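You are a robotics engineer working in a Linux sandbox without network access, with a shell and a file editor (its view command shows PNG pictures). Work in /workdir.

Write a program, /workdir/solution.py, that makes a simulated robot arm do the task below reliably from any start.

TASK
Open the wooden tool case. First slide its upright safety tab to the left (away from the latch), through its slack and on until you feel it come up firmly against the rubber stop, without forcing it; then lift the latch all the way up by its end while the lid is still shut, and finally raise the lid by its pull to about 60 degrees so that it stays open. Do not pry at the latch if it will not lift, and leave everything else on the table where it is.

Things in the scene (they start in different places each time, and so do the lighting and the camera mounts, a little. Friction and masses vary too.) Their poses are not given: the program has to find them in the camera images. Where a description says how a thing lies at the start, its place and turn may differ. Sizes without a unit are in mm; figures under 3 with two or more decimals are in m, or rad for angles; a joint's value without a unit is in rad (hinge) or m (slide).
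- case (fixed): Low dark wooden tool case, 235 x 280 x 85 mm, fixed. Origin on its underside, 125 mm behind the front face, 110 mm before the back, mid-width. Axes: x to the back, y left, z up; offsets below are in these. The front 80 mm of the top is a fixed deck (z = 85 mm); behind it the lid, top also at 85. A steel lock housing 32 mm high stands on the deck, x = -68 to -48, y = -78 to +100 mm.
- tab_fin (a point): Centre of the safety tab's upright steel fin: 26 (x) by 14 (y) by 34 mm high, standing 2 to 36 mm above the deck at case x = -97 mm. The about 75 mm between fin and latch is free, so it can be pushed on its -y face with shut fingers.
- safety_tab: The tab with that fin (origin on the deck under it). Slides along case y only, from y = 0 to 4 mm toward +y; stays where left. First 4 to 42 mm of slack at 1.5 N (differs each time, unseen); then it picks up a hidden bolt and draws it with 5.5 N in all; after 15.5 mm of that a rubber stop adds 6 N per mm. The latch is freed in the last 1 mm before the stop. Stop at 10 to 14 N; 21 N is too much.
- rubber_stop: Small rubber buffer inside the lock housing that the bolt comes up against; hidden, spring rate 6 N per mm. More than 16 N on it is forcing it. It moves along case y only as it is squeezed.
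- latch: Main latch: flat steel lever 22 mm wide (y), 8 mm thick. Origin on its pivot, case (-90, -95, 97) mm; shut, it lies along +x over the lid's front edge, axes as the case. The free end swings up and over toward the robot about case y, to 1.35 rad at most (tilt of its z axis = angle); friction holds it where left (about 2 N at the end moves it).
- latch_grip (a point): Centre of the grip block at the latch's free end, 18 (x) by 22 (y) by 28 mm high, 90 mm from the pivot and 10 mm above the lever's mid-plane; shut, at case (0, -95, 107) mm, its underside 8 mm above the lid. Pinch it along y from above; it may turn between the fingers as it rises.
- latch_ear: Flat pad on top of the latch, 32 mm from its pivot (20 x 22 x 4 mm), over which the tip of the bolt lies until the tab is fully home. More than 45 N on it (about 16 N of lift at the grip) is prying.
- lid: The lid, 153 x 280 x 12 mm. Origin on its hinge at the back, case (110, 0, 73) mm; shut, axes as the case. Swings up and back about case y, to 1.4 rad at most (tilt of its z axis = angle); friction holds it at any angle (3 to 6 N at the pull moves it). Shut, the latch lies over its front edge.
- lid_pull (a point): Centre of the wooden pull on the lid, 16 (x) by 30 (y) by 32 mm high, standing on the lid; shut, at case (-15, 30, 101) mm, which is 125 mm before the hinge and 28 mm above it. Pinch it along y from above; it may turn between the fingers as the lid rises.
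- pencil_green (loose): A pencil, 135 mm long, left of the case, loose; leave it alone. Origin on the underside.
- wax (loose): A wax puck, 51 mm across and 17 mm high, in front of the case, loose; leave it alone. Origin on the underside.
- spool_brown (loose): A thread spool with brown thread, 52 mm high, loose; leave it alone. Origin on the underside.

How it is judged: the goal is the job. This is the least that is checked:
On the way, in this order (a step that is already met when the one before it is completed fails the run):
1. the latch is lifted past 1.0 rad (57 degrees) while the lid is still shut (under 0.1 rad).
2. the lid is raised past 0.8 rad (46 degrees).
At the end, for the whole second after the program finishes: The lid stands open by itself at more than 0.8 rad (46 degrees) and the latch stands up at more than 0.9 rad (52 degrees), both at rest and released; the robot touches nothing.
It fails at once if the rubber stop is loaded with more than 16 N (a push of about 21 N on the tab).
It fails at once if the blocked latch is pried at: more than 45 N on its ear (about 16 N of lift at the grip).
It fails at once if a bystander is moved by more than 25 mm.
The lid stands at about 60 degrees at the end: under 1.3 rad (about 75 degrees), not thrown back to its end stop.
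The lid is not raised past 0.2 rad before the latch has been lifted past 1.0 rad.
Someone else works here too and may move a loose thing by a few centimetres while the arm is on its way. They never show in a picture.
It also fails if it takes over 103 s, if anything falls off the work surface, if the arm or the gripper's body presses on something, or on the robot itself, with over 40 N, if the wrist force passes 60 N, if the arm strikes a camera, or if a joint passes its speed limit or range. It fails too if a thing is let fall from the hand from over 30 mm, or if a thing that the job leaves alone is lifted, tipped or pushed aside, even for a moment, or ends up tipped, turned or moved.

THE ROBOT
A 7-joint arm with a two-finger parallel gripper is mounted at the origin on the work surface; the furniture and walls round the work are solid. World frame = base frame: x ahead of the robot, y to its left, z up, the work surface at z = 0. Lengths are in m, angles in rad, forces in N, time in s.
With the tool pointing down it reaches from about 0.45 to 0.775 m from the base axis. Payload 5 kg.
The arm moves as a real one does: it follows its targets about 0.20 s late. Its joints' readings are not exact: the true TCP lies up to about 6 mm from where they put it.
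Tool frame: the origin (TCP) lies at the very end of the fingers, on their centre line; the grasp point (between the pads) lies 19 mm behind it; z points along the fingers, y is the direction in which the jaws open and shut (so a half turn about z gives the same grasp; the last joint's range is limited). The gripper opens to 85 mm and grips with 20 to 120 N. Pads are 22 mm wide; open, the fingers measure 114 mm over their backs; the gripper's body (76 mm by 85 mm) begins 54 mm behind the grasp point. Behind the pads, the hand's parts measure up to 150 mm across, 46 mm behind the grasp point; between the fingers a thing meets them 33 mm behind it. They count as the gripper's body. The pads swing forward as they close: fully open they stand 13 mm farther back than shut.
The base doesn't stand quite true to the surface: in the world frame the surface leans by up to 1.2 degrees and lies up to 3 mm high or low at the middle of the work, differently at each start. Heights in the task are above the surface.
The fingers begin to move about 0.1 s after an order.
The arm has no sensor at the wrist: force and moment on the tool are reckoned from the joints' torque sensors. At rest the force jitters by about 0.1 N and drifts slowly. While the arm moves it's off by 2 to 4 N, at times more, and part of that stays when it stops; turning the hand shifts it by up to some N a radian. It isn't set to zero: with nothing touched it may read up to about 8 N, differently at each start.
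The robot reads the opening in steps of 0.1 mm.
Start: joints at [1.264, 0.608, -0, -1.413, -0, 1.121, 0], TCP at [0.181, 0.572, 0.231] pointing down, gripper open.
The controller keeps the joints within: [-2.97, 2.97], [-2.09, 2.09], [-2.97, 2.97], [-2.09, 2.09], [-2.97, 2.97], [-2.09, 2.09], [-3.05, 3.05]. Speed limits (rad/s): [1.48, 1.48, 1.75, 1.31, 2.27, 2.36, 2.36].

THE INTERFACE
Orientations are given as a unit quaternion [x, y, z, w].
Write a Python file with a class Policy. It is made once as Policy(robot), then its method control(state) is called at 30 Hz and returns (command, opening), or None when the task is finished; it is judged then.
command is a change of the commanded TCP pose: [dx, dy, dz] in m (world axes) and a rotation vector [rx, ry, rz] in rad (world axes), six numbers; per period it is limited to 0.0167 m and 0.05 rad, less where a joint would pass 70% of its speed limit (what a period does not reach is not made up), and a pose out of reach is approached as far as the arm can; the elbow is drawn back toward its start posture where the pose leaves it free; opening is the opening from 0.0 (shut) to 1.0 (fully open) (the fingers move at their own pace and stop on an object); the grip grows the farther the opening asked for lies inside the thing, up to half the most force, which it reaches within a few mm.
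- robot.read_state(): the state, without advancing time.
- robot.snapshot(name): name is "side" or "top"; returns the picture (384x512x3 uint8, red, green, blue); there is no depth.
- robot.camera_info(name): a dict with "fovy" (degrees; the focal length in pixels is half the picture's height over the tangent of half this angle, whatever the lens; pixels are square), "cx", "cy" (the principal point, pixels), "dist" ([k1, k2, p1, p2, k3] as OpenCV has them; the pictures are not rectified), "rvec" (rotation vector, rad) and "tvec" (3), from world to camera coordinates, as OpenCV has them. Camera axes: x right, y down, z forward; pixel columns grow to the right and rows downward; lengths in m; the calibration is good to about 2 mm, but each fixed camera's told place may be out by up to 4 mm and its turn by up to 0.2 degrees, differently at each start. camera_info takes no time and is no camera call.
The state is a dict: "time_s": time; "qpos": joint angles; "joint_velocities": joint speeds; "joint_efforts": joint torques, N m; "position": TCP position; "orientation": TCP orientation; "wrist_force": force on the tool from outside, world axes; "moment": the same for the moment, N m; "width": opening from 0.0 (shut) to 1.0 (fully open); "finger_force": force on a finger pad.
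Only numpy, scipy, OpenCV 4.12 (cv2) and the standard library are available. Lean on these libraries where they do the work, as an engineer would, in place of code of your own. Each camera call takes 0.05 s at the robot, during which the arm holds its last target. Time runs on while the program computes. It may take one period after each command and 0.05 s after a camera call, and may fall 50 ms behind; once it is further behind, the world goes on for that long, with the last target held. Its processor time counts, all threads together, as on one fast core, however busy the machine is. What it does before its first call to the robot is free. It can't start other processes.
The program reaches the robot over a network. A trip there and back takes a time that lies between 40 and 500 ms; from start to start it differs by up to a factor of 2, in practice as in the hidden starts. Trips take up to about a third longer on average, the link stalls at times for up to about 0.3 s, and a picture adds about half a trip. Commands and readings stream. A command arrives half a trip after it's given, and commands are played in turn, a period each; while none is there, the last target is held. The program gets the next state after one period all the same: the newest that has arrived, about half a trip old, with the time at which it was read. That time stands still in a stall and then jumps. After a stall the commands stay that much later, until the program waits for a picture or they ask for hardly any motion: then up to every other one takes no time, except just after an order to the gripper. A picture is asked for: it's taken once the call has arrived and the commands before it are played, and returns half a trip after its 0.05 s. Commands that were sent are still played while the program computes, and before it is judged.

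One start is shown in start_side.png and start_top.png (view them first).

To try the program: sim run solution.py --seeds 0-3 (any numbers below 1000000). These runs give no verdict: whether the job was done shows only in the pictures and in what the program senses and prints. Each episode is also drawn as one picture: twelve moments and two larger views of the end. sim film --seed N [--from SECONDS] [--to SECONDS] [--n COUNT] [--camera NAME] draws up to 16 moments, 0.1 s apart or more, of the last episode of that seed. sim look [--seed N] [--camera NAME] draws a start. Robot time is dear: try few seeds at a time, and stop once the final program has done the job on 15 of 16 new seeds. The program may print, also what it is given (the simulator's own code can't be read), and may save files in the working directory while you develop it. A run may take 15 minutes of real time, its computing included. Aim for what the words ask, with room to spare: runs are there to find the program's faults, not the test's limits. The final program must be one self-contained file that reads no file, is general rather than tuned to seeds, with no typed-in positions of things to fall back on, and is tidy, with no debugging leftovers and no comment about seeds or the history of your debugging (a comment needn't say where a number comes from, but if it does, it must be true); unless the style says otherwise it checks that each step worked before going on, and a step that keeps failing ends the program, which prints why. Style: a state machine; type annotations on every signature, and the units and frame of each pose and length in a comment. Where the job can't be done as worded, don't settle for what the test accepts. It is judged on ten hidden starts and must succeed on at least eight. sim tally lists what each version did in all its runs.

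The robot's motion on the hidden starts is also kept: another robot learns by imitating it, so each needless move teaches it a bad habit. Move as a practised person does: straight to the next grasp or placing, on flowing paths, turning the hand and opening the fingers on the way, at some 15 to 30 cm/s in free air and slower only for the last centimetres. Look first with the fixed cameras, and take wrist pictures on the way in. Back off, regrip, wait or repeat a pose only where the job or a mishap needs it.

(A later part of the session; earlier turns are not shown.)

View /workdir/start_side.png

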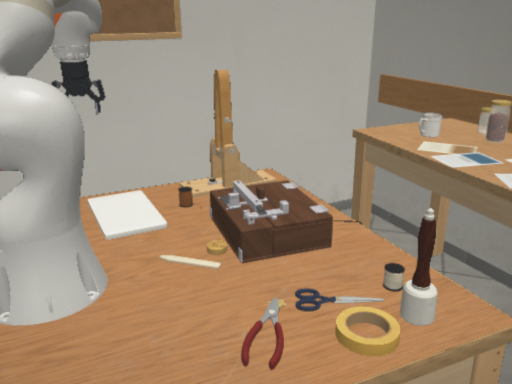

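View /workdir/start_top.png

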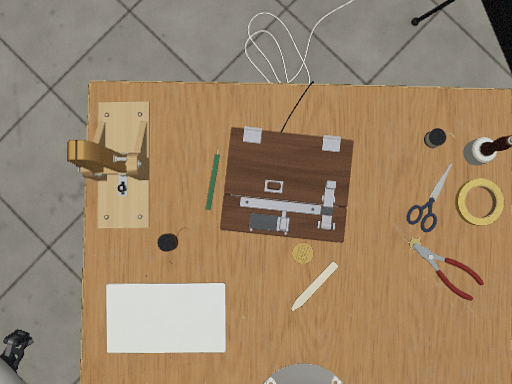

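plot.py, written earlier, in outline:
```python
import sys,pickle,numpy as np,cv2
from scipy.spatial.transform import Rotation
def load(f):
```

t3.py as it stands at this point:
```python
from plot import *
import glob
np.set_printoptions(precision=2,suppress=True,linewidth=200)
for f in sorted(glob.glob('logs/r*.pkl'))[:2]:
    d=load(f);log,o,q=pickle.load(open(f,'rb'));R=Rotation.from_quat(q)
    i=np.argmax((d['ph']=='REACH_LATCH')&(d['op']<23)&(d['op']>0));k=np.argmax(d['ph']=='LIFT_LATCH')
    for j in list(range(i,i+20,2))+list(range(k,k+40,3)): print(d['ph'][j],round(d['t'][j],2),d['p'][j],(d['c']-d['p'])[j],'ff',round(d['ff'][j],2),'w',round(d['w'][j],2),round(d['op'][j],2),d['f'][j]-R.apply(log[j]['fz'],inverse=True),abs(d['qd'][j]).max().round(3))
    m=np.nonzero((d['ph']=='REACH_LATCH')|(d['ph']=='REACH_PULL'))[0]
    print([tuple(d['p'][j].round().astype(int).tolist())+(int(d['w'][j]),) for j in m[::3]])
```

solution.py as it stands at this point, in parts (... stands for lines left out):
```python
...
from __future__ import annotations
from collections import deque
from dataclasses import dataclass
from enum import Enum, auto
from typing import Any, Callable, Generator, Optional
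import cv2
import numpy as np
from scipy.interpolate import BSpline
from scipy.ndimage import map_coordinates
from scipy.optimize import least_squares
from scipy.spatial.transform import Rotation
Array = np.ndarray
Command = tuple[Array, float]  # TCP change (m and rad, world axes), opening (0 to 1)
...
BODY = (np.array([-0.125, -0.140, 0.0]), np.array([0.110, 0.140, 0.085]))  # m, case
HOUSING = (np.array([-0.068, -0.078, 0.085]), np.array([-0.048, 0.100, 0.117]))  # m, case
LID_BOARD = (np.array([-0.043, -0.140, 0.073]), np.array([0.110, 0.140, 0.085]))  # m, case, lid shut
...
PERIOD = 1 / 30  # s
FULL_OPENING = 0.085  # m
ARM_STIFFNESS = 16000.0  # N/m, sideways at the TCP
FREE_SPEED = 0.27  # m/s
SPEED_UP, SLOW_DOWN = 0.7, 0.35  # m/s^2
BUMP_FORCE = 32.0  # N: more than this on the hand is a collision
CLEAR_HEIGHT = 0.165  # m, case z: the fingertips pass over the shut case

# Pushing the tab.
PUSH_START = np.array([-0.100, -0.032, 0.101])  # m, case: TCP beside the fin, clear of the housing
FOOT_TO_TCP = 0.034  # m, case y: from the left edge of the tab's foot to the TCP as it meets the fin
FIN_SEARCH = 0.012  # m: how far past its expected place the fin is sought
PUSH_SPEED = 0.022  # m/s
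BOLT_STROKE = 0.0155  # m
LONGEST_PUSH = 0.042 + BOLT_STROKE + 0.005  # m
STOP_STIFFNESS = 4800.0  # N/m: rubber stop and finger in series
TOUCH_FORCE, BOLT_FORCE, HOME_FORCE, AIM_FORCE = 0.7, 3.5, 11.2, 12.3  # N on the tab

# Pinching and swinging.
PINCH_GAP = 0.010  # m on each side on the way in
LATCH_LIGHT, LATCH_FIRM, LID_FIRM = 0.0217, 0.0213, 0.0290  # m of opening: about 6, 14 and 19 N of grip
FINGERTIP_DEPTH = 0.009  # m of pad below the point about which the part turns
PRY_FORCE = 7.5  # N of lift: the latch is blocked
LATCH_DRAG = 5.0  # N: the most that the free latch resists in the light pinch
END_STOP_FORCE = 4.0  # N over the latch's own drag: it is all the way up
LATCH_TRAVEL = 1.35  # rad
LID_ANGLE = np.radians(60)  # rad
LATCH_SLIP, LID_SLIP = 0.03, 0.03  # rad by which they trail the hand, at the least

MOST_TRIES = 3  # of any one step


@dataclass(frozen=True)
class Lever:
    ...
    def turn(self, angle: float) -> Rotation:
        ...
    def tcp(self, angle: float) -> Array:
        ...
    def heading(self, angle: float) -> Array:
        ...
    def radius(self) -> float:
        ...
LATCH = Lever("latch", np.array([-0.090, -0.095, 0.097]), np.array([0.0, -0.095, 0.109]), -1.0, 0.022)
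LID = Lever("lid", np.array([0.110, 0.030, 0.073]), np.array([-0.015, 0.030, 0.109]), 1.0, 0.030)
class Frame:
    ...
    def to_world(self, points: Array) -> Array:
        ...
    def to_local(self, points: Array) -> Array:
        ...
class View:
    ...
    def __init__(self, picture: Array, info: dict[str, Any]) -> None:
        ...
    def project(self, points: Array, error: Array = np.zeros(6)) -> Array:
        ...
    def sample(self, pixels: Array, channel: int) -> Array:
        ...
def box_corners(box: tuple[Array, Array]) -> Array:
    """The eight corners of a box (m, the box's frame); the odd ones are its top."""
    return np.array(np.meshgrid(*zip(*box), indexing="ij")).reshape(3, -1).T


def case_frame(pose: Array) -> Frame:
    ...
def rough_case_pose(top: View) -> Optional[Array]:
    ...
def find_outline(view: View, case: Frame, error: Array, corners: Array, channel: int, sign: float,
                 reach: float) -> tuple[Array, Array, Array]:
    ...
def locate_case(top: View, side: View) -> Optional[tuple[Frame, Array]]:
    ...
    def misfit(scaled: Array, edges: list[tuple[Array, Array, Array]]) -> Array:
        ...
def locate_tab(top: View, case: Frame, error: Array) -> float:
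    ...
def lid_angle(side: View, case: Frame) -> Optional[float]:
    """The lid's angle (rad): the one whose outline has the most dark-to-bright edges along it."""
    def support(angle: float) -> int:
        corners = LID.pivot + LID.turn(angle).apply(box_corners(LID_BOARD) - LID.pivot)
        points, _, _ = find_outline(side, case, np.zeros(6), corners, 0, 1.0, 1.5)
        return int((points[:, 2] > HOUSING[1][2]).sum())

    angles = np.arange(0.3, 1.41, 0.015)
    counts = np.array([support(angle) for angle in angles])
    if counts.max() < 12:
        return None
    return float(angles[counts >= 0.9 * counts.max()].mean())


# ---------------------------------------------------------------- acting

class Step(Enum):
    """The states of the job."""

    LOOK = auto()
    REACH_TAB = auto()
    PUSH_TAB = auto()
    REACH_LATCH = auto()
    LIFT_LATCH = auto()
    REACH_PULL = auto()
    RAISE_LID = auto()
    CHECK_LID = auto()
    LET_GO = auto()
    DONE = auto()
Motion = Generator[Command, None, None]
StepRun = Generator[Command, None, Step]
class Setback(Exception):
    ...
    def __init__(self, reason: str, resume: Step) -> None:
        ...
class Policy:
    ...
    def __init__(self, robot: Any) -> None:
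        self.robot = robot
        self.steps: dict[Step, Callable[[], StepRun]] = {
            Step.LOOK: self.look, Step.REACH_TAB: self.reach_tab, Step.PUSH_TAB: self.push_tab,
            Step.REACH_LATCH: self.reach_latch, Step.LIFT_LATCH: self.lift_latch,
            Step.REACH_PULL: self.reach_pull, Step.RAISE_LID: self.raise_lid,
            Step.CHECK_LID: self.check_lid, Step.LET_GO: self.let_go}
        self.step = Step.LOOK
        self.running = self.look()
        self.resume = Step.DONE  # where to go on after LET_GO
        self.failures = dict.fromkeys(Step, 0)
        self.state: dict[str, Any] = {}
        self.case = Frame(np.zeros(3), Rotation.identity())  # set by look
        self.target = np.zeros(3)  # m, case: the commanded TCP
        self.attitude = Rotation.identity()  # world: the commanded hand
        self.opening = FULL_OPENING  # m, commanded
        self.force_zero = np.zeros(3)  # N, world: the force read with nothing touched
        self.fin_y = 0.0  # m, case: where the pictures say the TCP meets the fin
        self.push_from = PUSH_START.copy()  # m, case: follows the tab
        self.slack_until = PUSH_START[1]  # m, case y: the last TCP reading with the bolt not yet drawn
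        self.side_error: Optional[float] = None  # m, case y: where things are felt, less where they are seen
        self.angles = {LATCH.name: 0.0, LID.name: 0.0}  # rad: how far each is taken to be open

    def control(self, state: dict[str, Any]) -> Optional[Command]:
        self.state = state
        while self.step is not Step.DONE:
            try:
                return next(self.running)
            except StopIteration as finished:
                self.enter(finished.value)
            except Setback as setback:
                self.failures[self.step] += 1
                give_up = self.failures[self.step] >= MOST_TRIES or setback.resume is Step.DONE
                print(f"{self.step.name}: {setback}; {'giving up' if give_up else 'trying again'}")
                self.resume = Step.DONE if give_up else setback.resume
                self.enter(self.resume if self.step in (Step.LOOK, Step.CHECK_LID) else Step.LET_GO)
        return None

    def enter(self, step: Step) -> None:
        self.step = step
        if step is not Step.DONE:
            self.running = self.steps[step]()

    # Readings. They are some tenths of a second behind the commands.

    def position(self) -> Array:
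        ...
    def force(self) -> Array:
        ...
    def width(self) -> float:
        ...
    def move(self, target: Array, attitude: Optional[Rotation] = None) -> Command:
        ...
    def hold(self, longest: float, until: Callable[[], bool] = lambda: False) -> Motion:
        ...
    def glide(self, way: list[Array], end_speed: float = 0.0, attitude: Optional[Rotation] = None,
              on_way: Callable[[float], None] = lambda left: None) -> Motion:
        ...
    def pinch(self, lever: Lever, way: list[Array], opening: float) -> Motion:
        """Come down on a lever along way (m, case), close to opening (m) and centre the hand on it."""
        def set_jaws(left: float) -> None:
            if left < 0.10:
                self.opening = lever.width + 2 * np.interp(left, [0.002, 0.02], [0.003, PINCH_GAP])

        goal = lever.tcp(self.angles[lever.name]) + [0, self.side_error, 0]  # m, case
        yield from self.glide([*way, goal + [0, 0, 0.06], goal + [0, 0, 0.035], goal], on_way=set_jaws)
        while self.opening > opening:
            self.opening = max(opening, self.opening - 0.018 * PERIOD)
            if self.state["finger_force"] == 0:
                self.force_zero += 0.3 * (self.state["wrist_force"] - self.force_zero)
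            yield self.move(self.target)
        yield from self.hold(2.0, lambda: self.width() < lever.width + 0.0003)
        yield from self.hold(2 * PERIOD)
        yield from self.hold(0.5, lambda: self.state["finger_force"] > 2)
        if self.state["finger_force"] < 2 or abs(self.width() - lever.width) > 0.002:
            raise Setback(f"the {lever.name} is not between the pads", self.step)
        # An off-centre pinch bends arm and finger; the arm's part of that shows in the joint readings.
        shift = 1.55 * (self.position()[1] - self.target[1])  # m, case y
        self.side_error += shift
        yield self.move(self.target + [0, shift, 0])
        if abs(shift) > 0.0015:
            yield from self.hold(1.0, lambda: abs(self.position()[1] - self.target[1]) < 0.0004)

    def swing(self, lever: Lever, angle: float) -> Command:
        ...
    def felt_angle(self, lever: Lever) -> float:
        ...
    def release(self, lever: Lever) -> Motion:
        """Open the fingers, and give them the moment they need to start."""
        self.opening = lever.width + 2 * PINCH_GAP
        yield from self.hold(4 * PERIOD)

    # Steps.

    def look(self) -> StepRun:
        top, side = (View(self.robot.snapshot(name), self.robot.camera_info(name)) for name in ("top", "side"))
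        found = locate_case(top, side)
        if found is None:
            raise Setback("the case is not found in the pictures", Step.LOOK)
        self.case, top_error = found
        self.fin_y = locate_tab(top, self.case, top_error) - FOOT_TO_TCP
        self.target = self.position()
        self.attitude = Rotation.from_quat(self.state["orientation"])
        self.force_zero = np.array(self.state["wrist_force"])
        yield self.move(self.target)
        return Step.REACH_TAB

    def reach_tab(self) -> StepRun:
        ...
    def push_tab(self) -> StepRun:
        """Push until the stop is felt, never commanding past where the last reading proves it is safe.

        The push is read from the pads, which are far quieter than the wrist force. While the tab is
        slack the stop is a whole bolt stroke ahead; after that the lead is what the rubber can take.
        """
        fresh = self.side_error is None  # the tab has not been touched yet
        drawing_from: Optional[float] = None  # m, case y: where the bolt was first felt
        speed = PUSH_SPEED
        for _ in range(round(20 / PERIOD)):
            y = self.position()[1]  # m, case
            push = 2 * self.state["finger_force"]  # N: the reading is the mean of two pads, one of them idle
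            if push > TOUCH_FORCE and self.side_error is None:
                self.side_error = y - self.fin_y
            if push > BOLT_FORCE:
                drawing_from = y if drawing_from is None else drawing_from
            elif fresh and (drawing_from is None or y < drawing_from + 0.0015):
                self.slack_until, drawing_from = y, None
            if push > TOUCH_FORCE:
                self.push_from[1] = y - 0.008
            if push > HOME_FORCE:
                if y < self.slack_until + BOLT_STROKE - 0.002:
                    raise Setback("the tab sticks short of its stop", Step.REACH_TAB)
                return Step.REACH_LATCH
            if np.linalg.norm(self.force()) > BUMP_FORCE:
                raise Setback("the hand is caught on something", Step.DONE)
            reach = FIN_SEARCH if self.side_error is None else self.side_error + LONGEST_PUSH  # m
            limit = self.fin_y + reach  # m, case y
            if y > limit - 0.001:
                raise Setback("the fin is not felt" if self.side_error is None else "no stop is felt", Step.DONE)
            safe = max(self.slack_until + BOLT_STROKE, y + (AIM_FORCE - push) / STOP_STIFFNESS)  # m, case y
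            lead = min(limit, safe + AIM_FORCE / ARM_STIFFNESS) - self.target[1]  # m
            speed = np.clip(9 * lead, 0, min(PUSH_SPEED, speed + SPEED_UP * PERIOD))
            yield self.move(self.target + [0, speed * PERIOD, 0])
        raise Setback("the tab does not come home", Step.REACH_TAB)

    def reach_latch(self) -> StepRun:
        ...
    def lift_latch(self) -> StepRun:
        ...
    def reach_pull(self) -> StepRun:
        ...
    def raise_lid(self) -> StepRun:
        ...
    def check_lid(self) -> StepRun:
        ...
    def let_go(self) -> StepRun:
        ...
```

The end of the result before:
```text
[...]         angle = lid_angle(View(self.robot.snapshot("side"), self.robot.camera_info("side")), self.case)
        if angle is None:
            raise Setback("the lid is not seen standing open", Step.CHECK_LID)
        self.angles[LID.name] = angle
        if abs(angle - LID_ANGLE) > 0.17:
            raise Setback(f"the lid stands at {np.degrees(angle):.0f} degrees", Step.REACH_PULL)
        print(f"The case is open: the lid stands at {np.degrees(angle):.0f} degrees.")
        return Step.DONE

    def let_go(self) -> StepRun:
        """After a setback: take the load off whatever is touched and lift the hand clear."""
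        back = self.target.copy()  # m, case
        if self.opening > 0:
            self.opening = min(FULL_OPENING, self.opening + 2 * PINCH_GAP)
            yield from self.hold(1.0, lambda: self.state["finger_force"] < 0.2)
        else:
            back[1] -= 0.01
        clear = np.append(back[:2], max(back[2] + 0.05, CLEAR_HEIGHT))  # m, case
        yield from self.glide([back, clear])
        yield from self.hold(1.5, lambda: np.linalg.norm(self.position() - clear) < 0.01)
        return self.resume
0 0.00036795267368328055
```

```bash
cd /workdir; python3 - <<'E'
s=open('solution.py').read()
def rep(a,b):
    global s
    assert s.count(a)==1,a
    s=s.replace(a,b)
rep('''        speed = PUSH_SPEED
        for _ in range(round(20 / PERIOD)):
            y = self.position()[1]  # m, case
''','''        y = self.target[1]  # m, case
        speed = PUSH_SPEED
        for _ in range(round(20 / PERIOD)):
            y_before = y
            if self.position()[2] < PUSH_START[2] + 0.02:  # the first readings still show the way down
                y = self.position()[1]
''')
rep('''                self.side_error = y - self.fin_y
''','''                # The touch lies between two readings, which a stall of the link can set far apart.
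                self.side_error = float(np.clip(self.fin_y, y_before, y) - self.fin_y)
''')
rep("FOOT_TO_TCP = 0.034 ","FOOT_TO_TCP = 0.0343 ")
rep('''        yield from self.hold(2.0, lambda: self.width() < lever.width + 0.0003)
        yield from self.hold(2 * PERIOD)
        yield from self.hold(0.5, lambda: self.state["finger_force"] > 2)
        if self.state["finger_force"] < 2 or abs(self.width() - lever.width) > 0.002:
''','''        yield from self.hold(2.0, held)
        yield from self.hold(2 * PERIOD)
        if not held():
''')
rep('''[0.003, PINCH_GAP])

''','''[0.003, PINCH_GAP])

        def held() -> bool:
            return self.state["finger_force"] > 2 and -0.002 < self.width() - lever.width < 0.0004

''')
rep("; the odd ones are its top.",".")
rep("  # N: the most that the free latch resists in the light pinch","  # N allowed for the free latch's own resistance in the light pinch")
rep("trail the hand, at the least","are expected to trail the hand")
rep('''    def look(self) -> StepRun:
''','''    def look(self) -> StepRun:
        """Find the case and its tab with the fixed cameras."""
''')
rep('''    def control(self, state: dict[str, Any]) -> Optional[Command]:
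''','''    def control(self, state: dict[str, Any]) -> Optional[Command]:
        """The next command, or None when the job is done or given up."""
''')
rep('''    def enter(self, step: Step) -> None:
''','''    def enter(self, step: Step) -> None:
        """Start a step."""
''')
open('solution.py','w').write(s)
E
cat solution.py wrap.txt > dev.py; rm logs/*; sim run dev.py --seeds 10-15 | grep -v drawn
cat > t5.py <<'E'
from plot import *
from solution import *
import glob
ims=[]
for f in sorted(glob.glob('logs/r*.pkl')):
    d=load(f);log,o,q=pickle.load(open(f,'rb'));R=Rotation.from_quat(q);c=Frame(o,R)
    F=d['f']-R.apply(np.array([l['fz'] for l in log]),inverse=True)
    m=(d['ph']=='LIFT_LATCH')&(d['p'][:,2]<106.5)
    print(f,'pry %.1f'%(-F[m]@LATCH.heading(0)).max(),{str(p):round(float(np.linalg.norm(F[d['ph']==p],axis=1).max())) for p in dict.fromkeys(d['ph'])},'stall %.2f'%np.diff(d['t'][3:-2]).max())
    n,p,i=pickle.load(open(f.replace('/r','/pic'),'rb'))[-1];v=View(p,i);a=lid_angle(v,c)
    m=v.project(c.to_world(np.array([[0,0,.12]])))[0].astype(int)-[80,75]
    im=cv2.resize(p[m[1]:m[1]+150,m[0]:m[0]+160,::-1],None,fx=4,fy=4,interpolation=cv2.INTER_CUBIC)
    for L,b,an in((LID,LID_BOARD,a),(LATCH,([-.009,-.106,.093],[.009,-.084,.121]),1.35)):
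        for x in v.project(c.to_world(L.pivot+L.turn(an).apply(box_corners(b)-L.pivot))): cv2.circle(im,tuple(((x-m+.5)*4).astype(int).tolist()),2,(0,0,255),-1)
    ims.append(im)
cv2.imwrite('o.png',np.vstack([np.hstack(ims[:3]),np.hstack(ims[3:6])]))
E
python3 t5.py
```

View /workdir/o.png

```text
seed 10: ran (19.82 s, 0.13 s of it while the program computed)
  peaks (forces smoothed over 0.04 s; joint_speed as a share of its limit): {'wrist_N': 15.23, 'joint_speed': 0.53}
  printed:
    The case is open: the lid stands at 59 degrees.
    1036196 yaw 7 side [ 1.   0.5 -0.2] push 12.0 arc 1.47
seed 11: ran (21.84 s, 0.12 s of it while the program computed)
  peaks (forces smoothed over 0.04 s; joint_speed as a share of its limit): {'wrist_N': 15.41, 'joint_speed': 0.47}
  printed:
    The case is open: the lid stands at 59 degrees.
    1076852 yaw -29 side [2.6 3.8 3.2] push 11.9 arc 1.50
seed 12: ran (20.28 s, 0.11 s of it while the program computed)
  peaks (forces smoothed over 0.04 s; joint_speed as a share of its limit): {'wrist_N': 18.63, 'joint_speed': 0.43}
  printed:
    The case is open: the lid stands at 59 degrees.
    900345 yaw 3 side [-0.9 -0.4 -1.2] push 12.2 arc 1.47
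seed 13: ran (19.96 s, 0.07 s of it while the program computed)
  peaks (forces smoothed over 0.04 s; joint_speed as a share of its limit): {'wrist_N': 17.17, 'joint_speed': 0.37}
  printed:
    The case is open: the lid stands at 59 degrees.
    1281636 yaw 1 side [1.  1.2 0.3] push 12.1 arc 1.48
seed 14: ran (21.02 s, 0.12 s of it while the program computed)
  peaks (forces smoothed over 0.04 s; joint_speed as a share of its limit): {'wrist_N': 17.23, 'joint_speed': 0.41}
  printed:
    The case is open: the lid stands at 59 degrees.
    1268857 yaw 4 side [ 0.   0.3 -0.5] push 12.1 arc 1.47
seed 15: ran (19.17 s, 0.1 s of it while the program computed)
  peaks (forces smoothed over 0.04 s; joint_speed as a share of its limit): {'wrist_N': 18.04, 'joint_speed': 0.47}
  printed:
    The case is open: the lid stands at 58 degrees.
    1207274 yaw 1 side [2.2 1.9 1.1] push 12.0 arc 1.48
6 run
logs/r1036196.pkl pry 4.7 {'LOOK': 0, 'REACH_TAB': 3, 'PUSH_TAB': 12, 'REACH_LATCH': 14, 'LIFT_LATCH': 15, 'REACH_PULL': 15, 'RAISE_LID': 13, 'CHECK_LID': 3, 'DONE': 1} stall 0.04
logs/r1076852.pkl pry 5.2 {'LOOK': 0, 'REACH_TAB': 4, 'PUSH_TAB': 16, 'REACH_LATCH': 17, 'LIFT_LATCH': 14, 'REACH_PULL': 15, 'RAISE_LID': 15, 'CHECK_LID': 1, 'DONE': 2} stall 0.04
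logs/r1207274.pkl pry 4.3 {'LOOK': 0, 'REACH_TAB': 5, 'PUSH_TAB': 15, 'REACH_LATCH': 16, 'LIFT_LATCH': 18, 'REACH_PULL': 18, 'RAISE_LID': 16, 'CHECK_LID': 2, 'DONE': 3} stall 0.04
logs/r1268857.pkl pry 4.0 {'LOOK': 0, 'REACH_TAB': 4, 'PUSH_TAB': 11, 'REACH_LATCH': 12, 'LIFT_LATCH': 16, 'REACH_PULL': 18, 'RAISE_LID': 18, 'CHECK_LID': 2, 'DONE': 1} stall 0.04
logs/r1281636.pkl pry 3.0 {'LOOK': 0, 'REACH_TAB': 7, 'PUSH_TAB': 12, 'REACH_LATCH': 13, 'LIFT_LATCH': 17, 'REACH_PULL': 18, 'RAISE_LID': 17, 'CHECK_LID': 2, 'DONE': 1} stall 0.03
logs/r900345.pkl pry 3.2 {'LOOK': 0, 'REACH_TAB': 5, 'PUSH_TAB': 14, 'REACH_LATCH': 15, 'LIFT_LATCH': 17, 'REACH_PULL': 17, 'RAISE_LID': 17, 'CHECK_LID': 2, 'DONE': 1} stall 0.04
```

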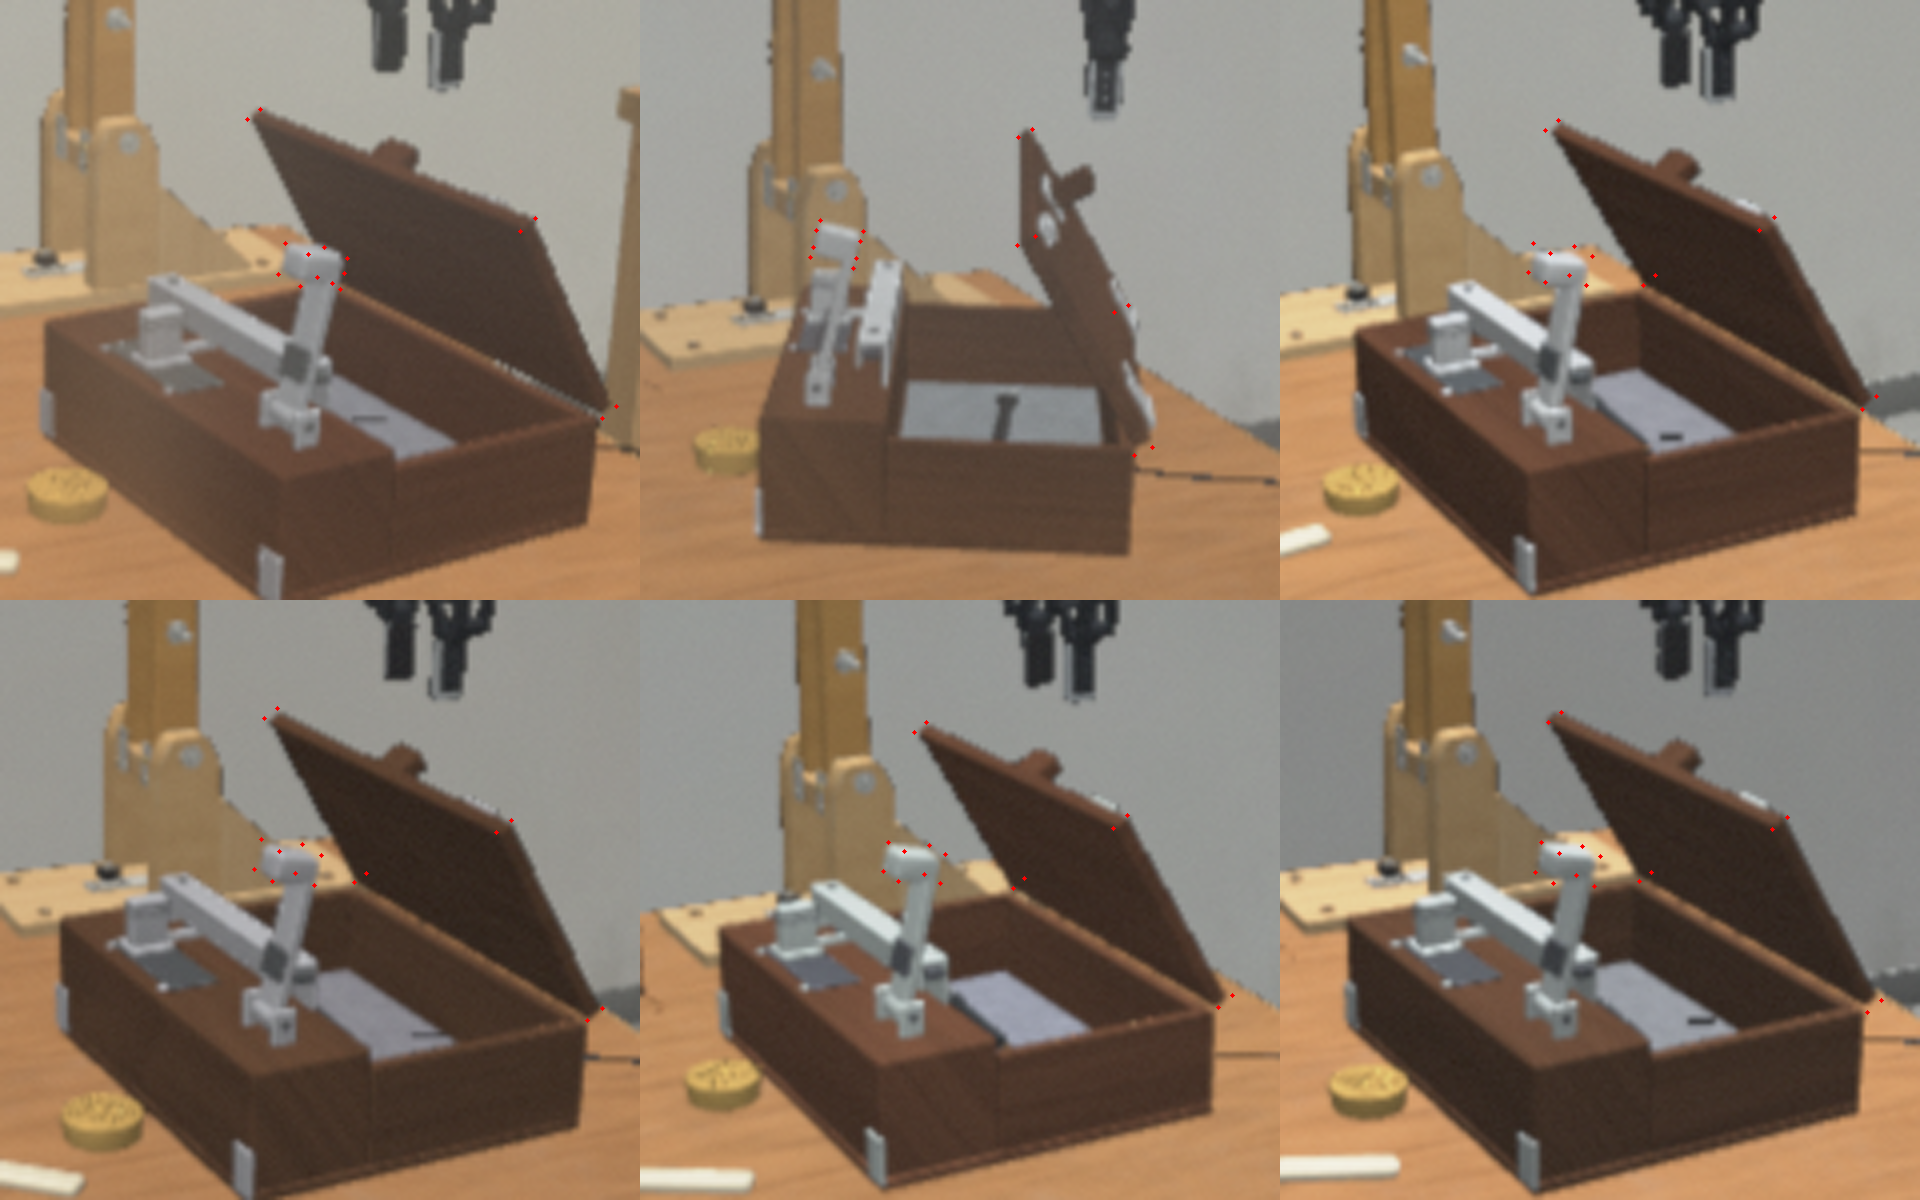

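```bash
cd /workdir; sed -i 's/# N: the reading is the mean of two pads, one of them idle/# N: a push on one finger reads as half its size/' solution.py; awk 'length>120' solution.py; sim run solution.py --seeds 1000-1015 | tee final.txt | grep -v -e drawn -e printed: | sed 's/(forces.*limit)//' | paste - - -; sim tally | tail -8; python3 - <<'E'
import cv2,re,numpy as np
fs=re.findall(r'picture: (\S+)',open('/workdir/final.txt').read());print(len(fs))
ims=[cv2.resize(cv2.imread(f)[675:,600:],(480,360)) for f in fs]
while len(ims)%4: ims.append(ims[0]*0)
cv2.imwrite('/workdir/o.png',np.vstack([np.hstack(ims[i:i+4]) for i in range(0,len(ims),4)]))
E
```

View /workdir/o.png

```text
seed 1000: ran (20.24 s, 0.09 s of it while the program computed)	  peaks : {'wrist_N': 15.72, 'joint_speed': 0.43}	    The case is open: the lid stands at 57 degrees.
seed 1001: ran (21.07 s, 0.09 s of it while the program computed)	  peaks : {'wrist_N': 15.11, 'joint_speed': 0.53}	    The case is open: the lid stands at 58 degrees.
seed 1002: ran (21.06 s, 0.07 s of it while the program computed)	  peaks : {'wrist_N': 18.39, 'joint_speed': 0.5}	    The case is open: the lid stands at 59 degrees.
seed 1003: ran (40.03 s, 0.09 s of it while the program computed)	  peaks : {'wrist_N': 24.55, 'joint_speed': 0.57}	    PUSH_TAB: the tab does not come home; trying again
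    The case is open: the lid stands at 56 degrees.	seed 1004: ran (20.57 s, 0.09 s of it while the program computed)	  peaks : {'wrist_N': 19.64, 'joint_speed': 0.57}
    The case is open: the lid stands at 58 degrees.	seed 1005: ran (22.15 s, 0.12 s of it while the program computed)	  peaks : {'wrist_N': 18.23, 'joint_speed': 0.42}
    The case is open: the lid stands at 59 degrees.	seed 1006: ran (19.67 s, 0.09 s of it while the program computed)	  peaks : {'wrist_N': 18.72, 'joint_speed': 0.54}
    The case is open: the lid stands at 57 degrees.	seed 1007: ran (20.09 s, 0.15 s of it while the program computed)	  peaks : {'wrist_N': 17.53, 'joint_speed': 0.45}
    The case is open: the lid stands at 58 degrees.	seed 1008: ran (20.12 s, 0.16 s of it while the program computed)	  peaks : {'wrist_N': 16.62, 'joint_speed': 0.38}
    The case is open: the lid stands at 59 degrees.	seed 1009: ran (20.27 s, 0.07 s of it while the program computed)	  peaks : {'wrist_N': 18.33, 'joint_speed': 0.39}
    The case is open: the lid stands at 60 degrees.	seed 1010: ran (19.98 s, 0.12 s of it while the program computed)	  peaks : {'wrist_N': 18.47, 'joint_speed': 0.65}
    The case is open: the lid stands at 58 degrees.	seed 1011: ran (20.11 s, 0.06 s of it while the program computed)	  peaks : {'wrist_N': 19.44, 'joint_speed': 0.38}
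    The case is open: the lid stands at 58 degrees.	seed 1012: ran (21.09 s, 0.07 s of it while the program computed)	  peaks : {'wrist_N': 17.39, 'joint_speed': 0.42}
    The case is open: the lid stands at 61 degrees.	seed 1013: ran (20.44 s, 0.07 s of it while the program computed)	  peaks : {'wrist_N': 17.04, 'joint_speed': 0.43}
    The case is open: the lid stands at 56 degrees.	seed 1014: ran (20.17 s, 0.13 s of it while the program computed)	  peaks : {'wrist_N': 16.95, 'joint_speed': 0.56}
    The case is open: the lid stands at 58 degrees.	seed 1015: ran (19.38 s, 0.07 s of it while the program computed)	  peaks : {'wrist_N': 19.29, 'joint_speed': 0.47}
    The case is open: the lid stands at 59 degrees.	16 run	
version 2, probe.py: 16 runs, on seeds 0-15; peak wrist force 0 N, highest fall 0 mm, largest shift of a thing to be left alone 0 mm
version 3, exp.py: 2 runs, on seeds 0-1; peak wrist force 29 N, highest fall 0 mm, largest shift of a thing to be left alone 0 mm
version 4, exp.py: 2 runs, on seeds 0-1; peak wrist force 24 N, highest fall 0 mm, largest shift of a thing to be left alone 0 mm
version 5, dev.py: 3 runs, on seeds 0-2; peak wrist force 27 N, highest fall 0 mm, largest shift of a thing to be left alone 0 mm
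version 6, dev.py: 3 runs, on seeds 4-6; peak wrist force 19 N, highest fall 0 mm, largest shift of a thing to be left alone 0 mm
version 7, fault.py: 1 runs, on seeds 7; peak wrist force 19 N, highest fall 0 mm, largest shift of a thing to be left alone 0 mm
version 8, dev.py: 6 runs, on seeds 10-15; peak wrist force 19 N, highest fall 0 mm, largest shift of a thing to be left alone 0 mm
version 9, solution.py as it stands: 16 runs, on seeds 1000-1015; peak wrist force 25 N, highest fall 0 mm, largest shift of a thing to be left alone 0 mm
16
```

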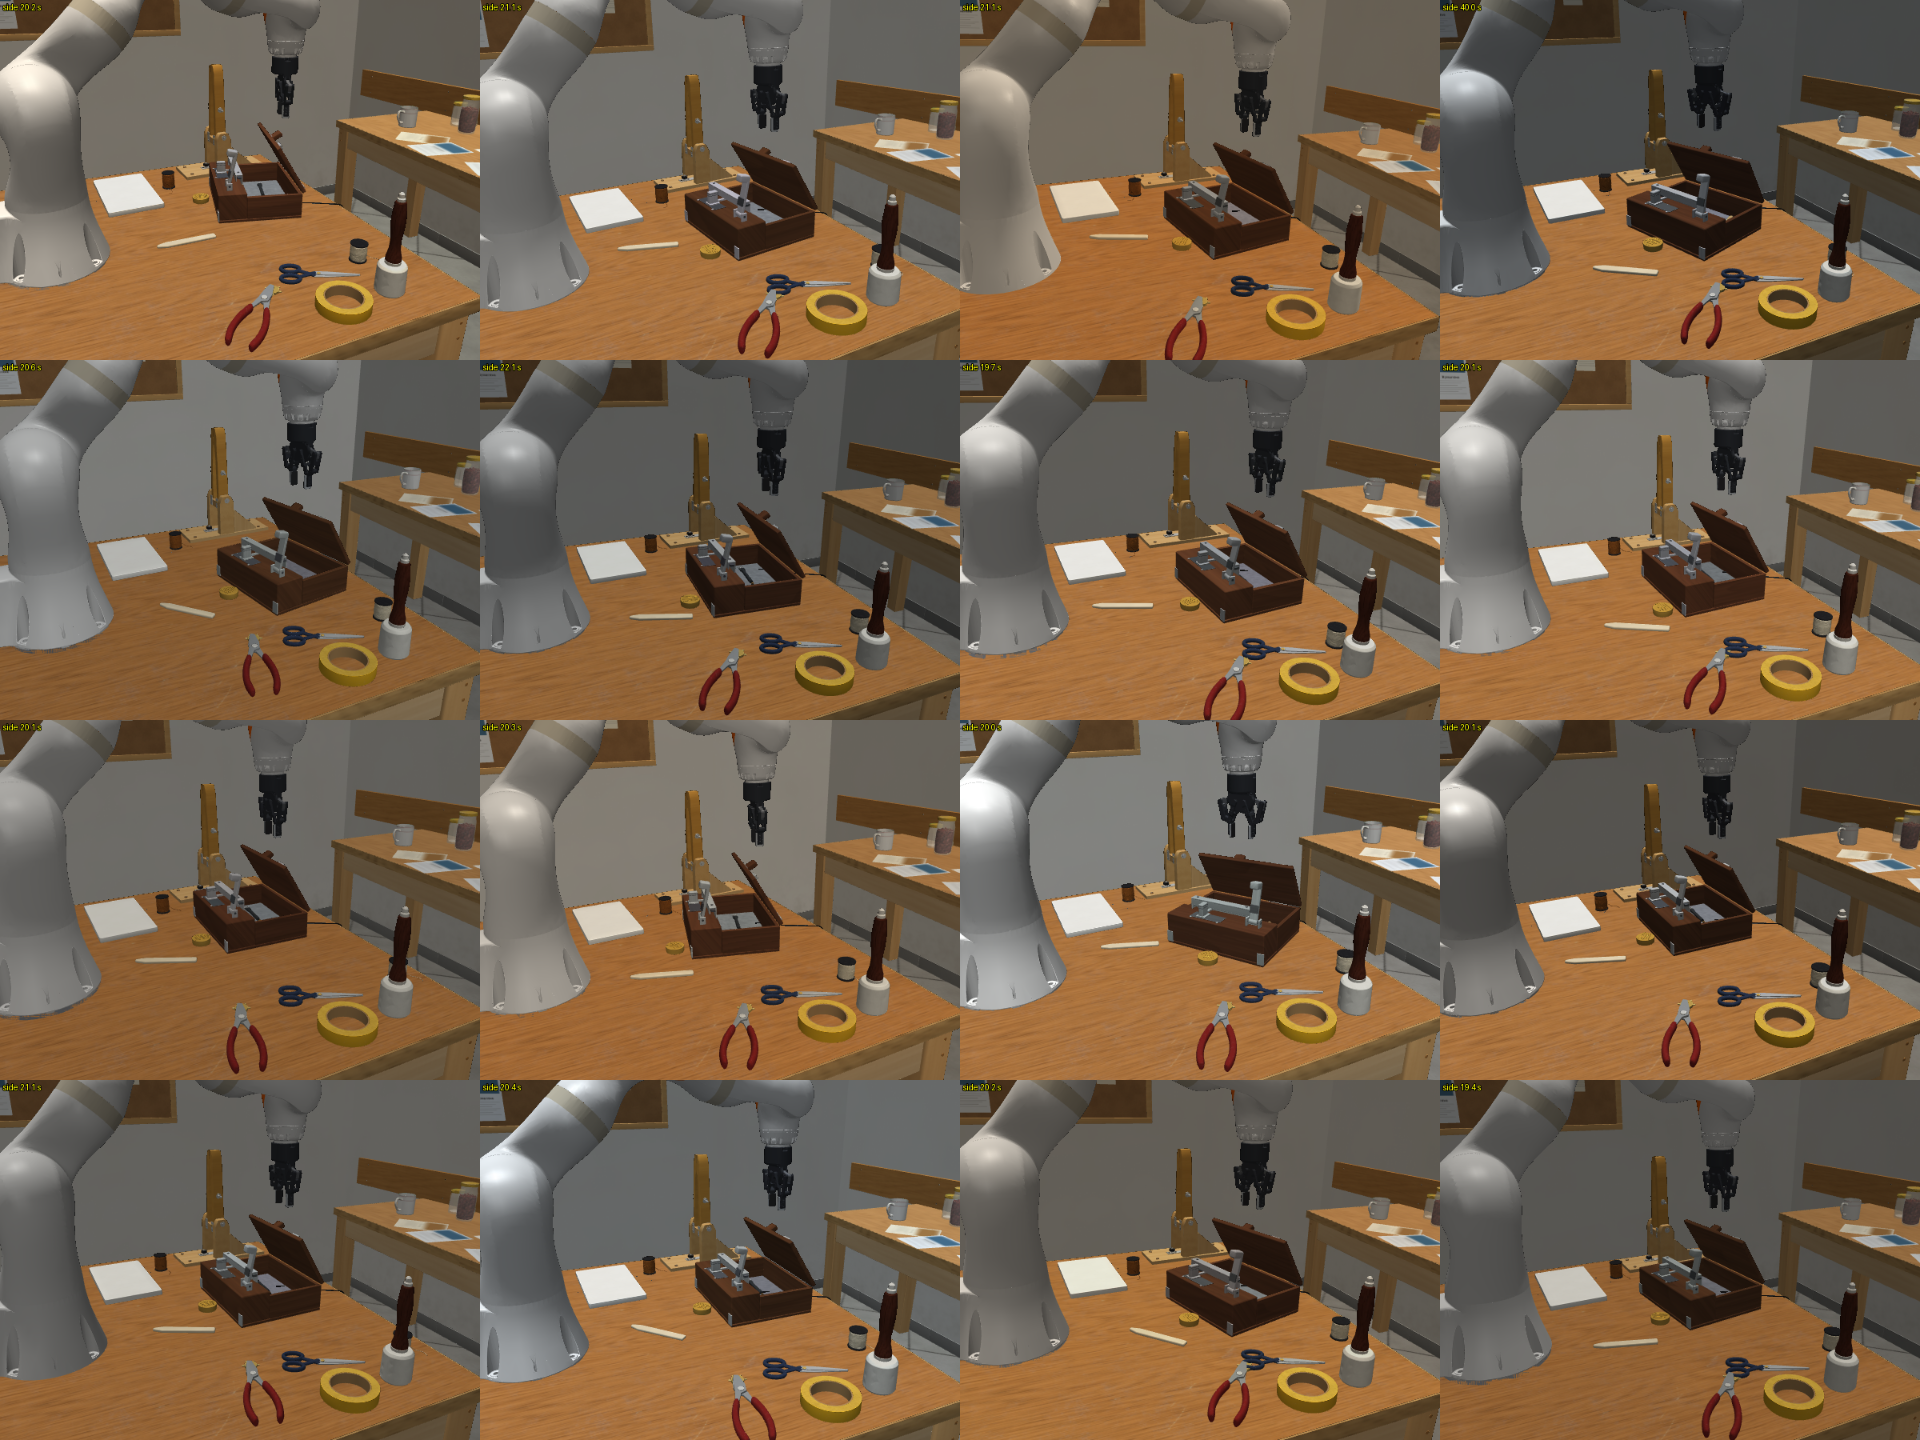

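```bash
cd /workdir; cat solution.py wrap.txt > dev.py; mkdir -p old; mv logs/* old/; sim run dev.py --seeds 1003; python3 plot.py logs/r*.pkl; python3 - <<'E'
from plot import *
import glob
np.set_printoptions(precision=2,suppress=True,linewidth=200)
d=load(glob.glob('logs/r*.pkl')[0]);i=np.nonzero(d['ph']=='PUSH_TAB')[0]
for j in list(i[:140:4])+list(i[140:590:60])+list(i[600::5]): print(round(d['t'][j],2),d['p'][j],(d['c']-d['p'])[j],'2ff',round(2*d['ff'][j],2),round(d['w'][j],1),d['f'][j]-d['f'][i[0]+10],d['q'][j])
E
```

View /workdir/plot.png

```text
seed 1003: ran (40.08 s, 0.16 s of it while the program computed)
  peaks (forces smoothed over 0.04 s; joint_speed as a share of its limit): {'wrist_N': 24.83, 'joint_speed': 0.57}
  printed:
    PUSH_TAB: the tab does not come home; trying again
    The case is open: the lid stands at 56 degrees.
    978146 yaw 21 side [ 0.8 -0.2 -0.4] push 13.5 arc 1.48
seed 1003 drawn, picture: /workdir/pics/film_52_1003.png
1 run
3.99 [-99.36 -33.73 135.99] [ -0.64   2.47 -34.99] 2ff 0.0 0.0 [-0.14 -0.66 -0.4 ] [ 0.11  0.47 -0.37 -2.    0.26  0.72 -0.78]
4.12 [-99.71 -34.78 118.11] [ -0.29   6.44 -17.11] 2ff 0.0 0.0 [-0.65 -0.85  0.08] [ 0.09  0.51 -0.35 -2.    0.27  0.68 -0.8 ]
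4.26 [-99.89 -33.54 106.94] [-0.11  8.14 -5.94] 2ff 0.0 0.0 [ 0.28 -0.46  0.09] [ 0.08  0.53 -0.33 -2.01  0.28  0.65 -0.8 ]
4.39 [-100.03  -31.04  102.63] [ 0.03  8.57 -1.63] 2ff 0.0 0.0 [-0.24 -0.5   0.52] [ 0.07  0.53 -0.32 -2.01  0.28  0.64 -0.79]
4.53 [-100.02  -28.24  101.43] [ 0.02  8.71 -0.43] 2ff 0.0 0.0 [-0.72 -1.81 -0.13] [ 0.07  0.53 -0.31 -2.02  0.27  0.63 -0.78]
4.66 [-99.99 -25.32 101.11] [-0.01  8.72 -0.11] 2ff 0.0 0.0 [-0.4  -0.8   0.05] [ 0.07  0.53 -0.3  -2.02  0.27  0.63 -0.77]
4.79 [-100.01  -22.42  101.02] [ 0.01  8.75 -0.02] 2ff 0.0 0.0 [-0.43 -0.33  0.21] [ 0.07  0.52 -0.29 -2.03  0.26  0.63 -0.76]
4.92 [-100.    -19.48  101.  ] [0.   8.75 0.  ] 2ff 0.0 0.0 [-1.21  0.59  1.2 ] [ 0.07  0.52 -0.28 -2.03  0.25  0.62 -0.75]
5.06 [-99.98 -16.58 101.  ] [-0.02  8.78 -0.  ] 2ff 1.69 -0.0 [-0.47 -2.1   1.41] [ 0.07  0.52 -0.27 -2.04  0.24  0.62 -0.74]
5.19 [-99.99 -13.72 101.01] [-0.01  8.86 -0.01] 2ff 1.62 -0.0 [-0.45 -2.96  1.56] [ 0.07  0.52 -0.27 -2.04  0.24  0.62 -0.73]
5.32 [-100.01  -10.79  101.01] [ 0.01  8.85 -0.01] 2ff 1.62 -0.0 [-0.03 -3.    1.41] [ 0.07  0.51 -0.26 -2.04  0.23  0.61 -0.71]
5.46 [-100.03   -7.85  101.01] [ 0.03  8.85 -0.01] 2ff 1.63 -0.0 [-0.01 -2.59  2.33] [ 0.07  0.51 -0.25 -2.05  0.23  0.61 -0.7 ]
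5.59 [-100.05   -4.93  101.01] [ 0.05  8.86 -0.01] 2ff 1.65 -0.0 [-1.38 -2.27  0.7 ] [ 0.07  0.51 -0.25 -2.05  0.22  0.61 -0.69]
5.72 [-100.05   -1.97  101.01] [ 0.05  8.84 -0.01] 2ff 1.63 -0.0 [-1.27 -2.65  1.65] [ 0.07  0.5  -0.24 -2.06  0.21  0.61 -0.68]
5.86 [-100.06    0.96  101.01] [ 0.06  8.84 -0.01] 2ff 1.64 -0.0 [-1.02 -4.27  2.17] [ 0.08  0.5  -0.24 -2.06  0.21  0.61 -0.67]
5.99 [-100.07    3.9   101.  ] [ 0.07  8.83 -0.  ] 2ff 1.63 -0.0 [-1.05 -3.42  1.35] [ 0.08  0.5  -0.24 -2.06  0.21  0.6  -0.67]
6.12 [-100.07    6.84  101.  ] [ 0.07  8.83 -0.  ] 2ff 1.64 -0.0 [-0.59 -2.88  2.59] [ 0.09  0.5  -0.23 -2.07  0.21  0.6  -0.66]
6.26 [-100.08    9.77  101.  ] [0.08 8.83 0.  ] 2ff 1.63 -0.0 [-0.01 -3.1   1.42] [ 0.09  0.49 -0.23 -2.07  0.21  0.6  -0.65]
6.39 [-100.08   12.71  100.99] [0.08 8.82 0.01] 2ff 1.63 -0.0 [-0.1  -3.31  0.42] [ 0.1   0.49 -0.23 -2.08  0.2   0.6  -0.64]
6.52 [-100.09   15.65  100.99] [0.09 8.82 0.01] 2ff 1.62 -0.0 [-1.05 -4.43 -0.06] [ 0.1   0.49 -0.23 -2.08  0.2   0.6  -0.63]
6.66 [-100.1    18.34  101.01] [ 0.1   9.06 -0.01] 2ff 5.86 -0.0 [-3.16 -7.05  2.18] [ 0.1   0.49 -0.22 -2.08  0.2   0.59 -0.62]
6.79 [-100.12   21.28  101.01] [ 0.12  9.02 -0.01] 2ff 5.87 -0.0 [-3.68 -8.3   1.44] [ 0.11  0.49 -0.22 -2.09  0.2   0.59 -0.62]
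6.92 [-100.13   24.22  101.01] [ 0.13  7.31 -0.01] 2ff 5.89 -0.0 [-3.15 -7.67  2.79] [ 0.11  0.48 -0.22 -2.09  0.19  0.59 -0.61]
7.06 [-100.06   27.1   101.01] [ 0.06  4.72 -0.01] 2ff 5.87 -0.0 [-4.91 -6.74  3.2 ] [ 0.11  0.48 -0.21 -2.09  0.19  0.59 -0.6 ]
7.19 [-99.72  29.37 101.02] [-0.28  2.52 -0.02] 2ff 5.68 -0.0 [-5.13 -8.01  1.48] [ 0.12  0.48 -0.21 -2.09  0.19  0.59 -0.59]
7.32 [-99.44  30.54 101.04] [-0.56  1.78 -0.04] 2ff 5.57 -0.0 [-4.88 -7.95 -0.02] [ 0.12  0.48 -0.21 -2.09  0.19  0.59 -0.59]
7.46 [-99.32  30.98 101.05] [-0.68  1.91 -0.05] 2ff 5.53 -0.0 [-5.3  -8.41  0.22] [ 0.12  0.48 -0.21 -2.09  0.19  0.59 -0.59]
7.59 [-99.26  31.21 101.05] [-0.74  2.01 -0.05] 2ff 5.54 -0.0 [-5.48 -8.66 -0.33] [ 0.12  0.48 -0.21 -2.09  0.19  0.59 -0.58]
7.72 [-99.13  31.62 101.07] [-0.87  1.92 -0.07] 2ff 6.09 -0.0 [-5.59 -8.35 -0.14] [ 0.12  0.48 -0.21 -2.09  0.18  0.59 -0.58]
7.86 [-99.08  31.96 101.07] [-0.92  1.71 -0.07] 2ff 7.51 -0.0 [-6.58 -9.89  0.18] [ 0.12  0.48 -0.21 -2.09  0.18  0.59 -0.58]
7.99 [-99.04  32.23 101.07] [-0.96  1.5  -0.07] 2ff 8.64 -0.0 [ -7.94 -10.9   -0.41] [ 0.12  0.48 -0.21 -2.09  0.18  0.59 -0.58]
8.12 [-99.02  32.43 101.07] [-0.98  1.34 -0.07] 2ff 9.47 -0.0 [ -8.98 -11.87   0.58] [ 0.12  0.48 -0.21 -2.09  0.18  0.59 -0.58]
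8.26 [-99.01  32.54 101.07] [-0.99  1.25 -0.07] 2ff 9.93 -0.0 [ -9.57 -12.44   0.42] [ 0.12  0.48 -0.21 -2.09  0.18  0.59 -0.58]
8.39 [-99.    32.6  101.07] [-1.    1.21 -0.07] 2ff 10.17 -0.0 [ -9.89 -12.73   0.59] [ 0.12  0.48 -0.21 -2.09  0.18  0.59 -0.58]
8.52 [-99.    32.63 101.07] [-1.    1.18 -0.07] 2ff 10.32 -0.0 [ -9.98 -12.94   0.47] [ 0.12  0.48 -0.21 -2.09  0.18  0.59 -0.58]
8.66 [-98.98  32.66 101.07] [-1.02  1.18 -0.07] 2ff 10.17 -0.0 [ -9.96 -12.83   0.55] [ 0.12  0.48 -0.21 -2.09  0.18  0.59 -0.58]
10.66 [-98.98  32.72 101.07] [-1.02  1.18 -0.07] 2ff 10.94 -0.0 [-10.12 -14.06   1.17] [ 0.12  0.48 -0.2  -2.09  0.18  0.59 -0.58]
12.66 [-98.98  32.72 101.08] [-1.02  1.18 -0.08] 2ff 10.94 -0.0 [-10.12 -14.03   1.03] [ 0.12  0.48 -0.2  -2.09  0.18  0.59 -0.58]
14.66 [-98.98  32.72 101.07] [-1.02  1.18 -0.07] 2ff 10.94 -0.0 [-10.36 -14.04   1.03] [ 0.12  0.48 -0.2  -2.09  0.18  0.59 -0.58]
16.66 [-98.98  32.72 101.07] [-1.02  1.18 -0.07] 2ff 10.94 -0.0 [-10.34 -14.27   0.73] [ 0.12  0.48 -0.2  -2.09  0.18  0.59 -0.58]
18.66 [-98.98  32.72 101.07] [-1.02  1.18 -0.07] 2ff 10.94 -0.0 [-10.36 -14.19   0.91] [ 0.12  0.48 -0.2  -2.09  0.18  0.59 -0.58]
20.66 [-98.98  32.72 101.07] [-1.02  1.18 -0.07] 2ff 10.94 -0.0 [-10.62 -14.16   0.7 ] [ 0.12  0.48 -0.2  -2.09  0.18  0.59 -0.58]
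22.66 [-98.98  32.72 101.07] [-1.02  1.18 -0.07] 2ff 10.94 -0.0 [-10.53 -14.17   0.88] [ 0.12  0.48 -0.2  -2.09  0.18  0.59 -0.58]
25.82 [-97.95  20.64 133.08] [ -2.05   4.81 -32.08] 2ff 0.0 0.0 [ 1.22 -1.35  1.27] [ 0.07  0.41 -0.18 -2.07  0.13  0.67 -0.56]
25.99 [-98.16  21.27 112.98] [ -1.84   7.85 -11.98] 2ff 0.0 0.0 [0.3  0.02 0.23] [ 0.07  0.46 -0.17 -2.08  0.14  0.62 -0.57]
26.16 [-98.34  23.73 103.81] [-1.66  7.69 -2.81] 2ff 0.0 0.0 [ 0.16 -1.27  0.67] [ 0.06  0.48 -0.16 -2.08  0.14  0.6  -0.56]
26.32 [-98.33  27.03 101.68] [-1.67  4.8  -0.68] 2ff 0.0 0.0 [ 1.82 -1.6  -0.09] [ 0.07  0.48 -0.16 -2.09  0.14  0.59 -0.55]
26.49 [-98.31  29.7  101.28] [-1.69  2.73 -0.28] 2ff 0.0 0.0 [ 0.95  0.21 -0.42] [ 0.07  0.48 -0.15 -2.09  0.14  0.59 -0.55]
26.66 [-98.31  30.76 101.2 ] [-1.69  2.87 -0.2 ] 2ff 0.0 0.0 [-0.28 -0.15 -0.88] [ 0.07  0.48 -0.15 -2.09  0.14  0.59 -0.54]
26.82 [-98.31  31.41 101.19] [-1.69  2.98 -0.19] 2ff 0.0 0.0 [ 0.03 -0.25 -1.26] [ 0.07  0.48 -0.14 -2.09  0.13  0.59 -0.54]
26.99 [-98.29  32.39 101.19] [-1.71  2.69 -0.19] 2ff 3.28 -0.0 [-0.68 -4.51 -0.14] [ 0.07  0.48 -0.14 -2.09  0.13  0.58 -0.53]
27.16 [-98.25  32.79 101.22] [-1.75  2.28 -0.22] 2ff 10.44 -0.0 [ -2.87 -11.85  -0.65] [ 0.07  0.47 -0.14 -2.09  0.13  0.58 -0.53]
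```

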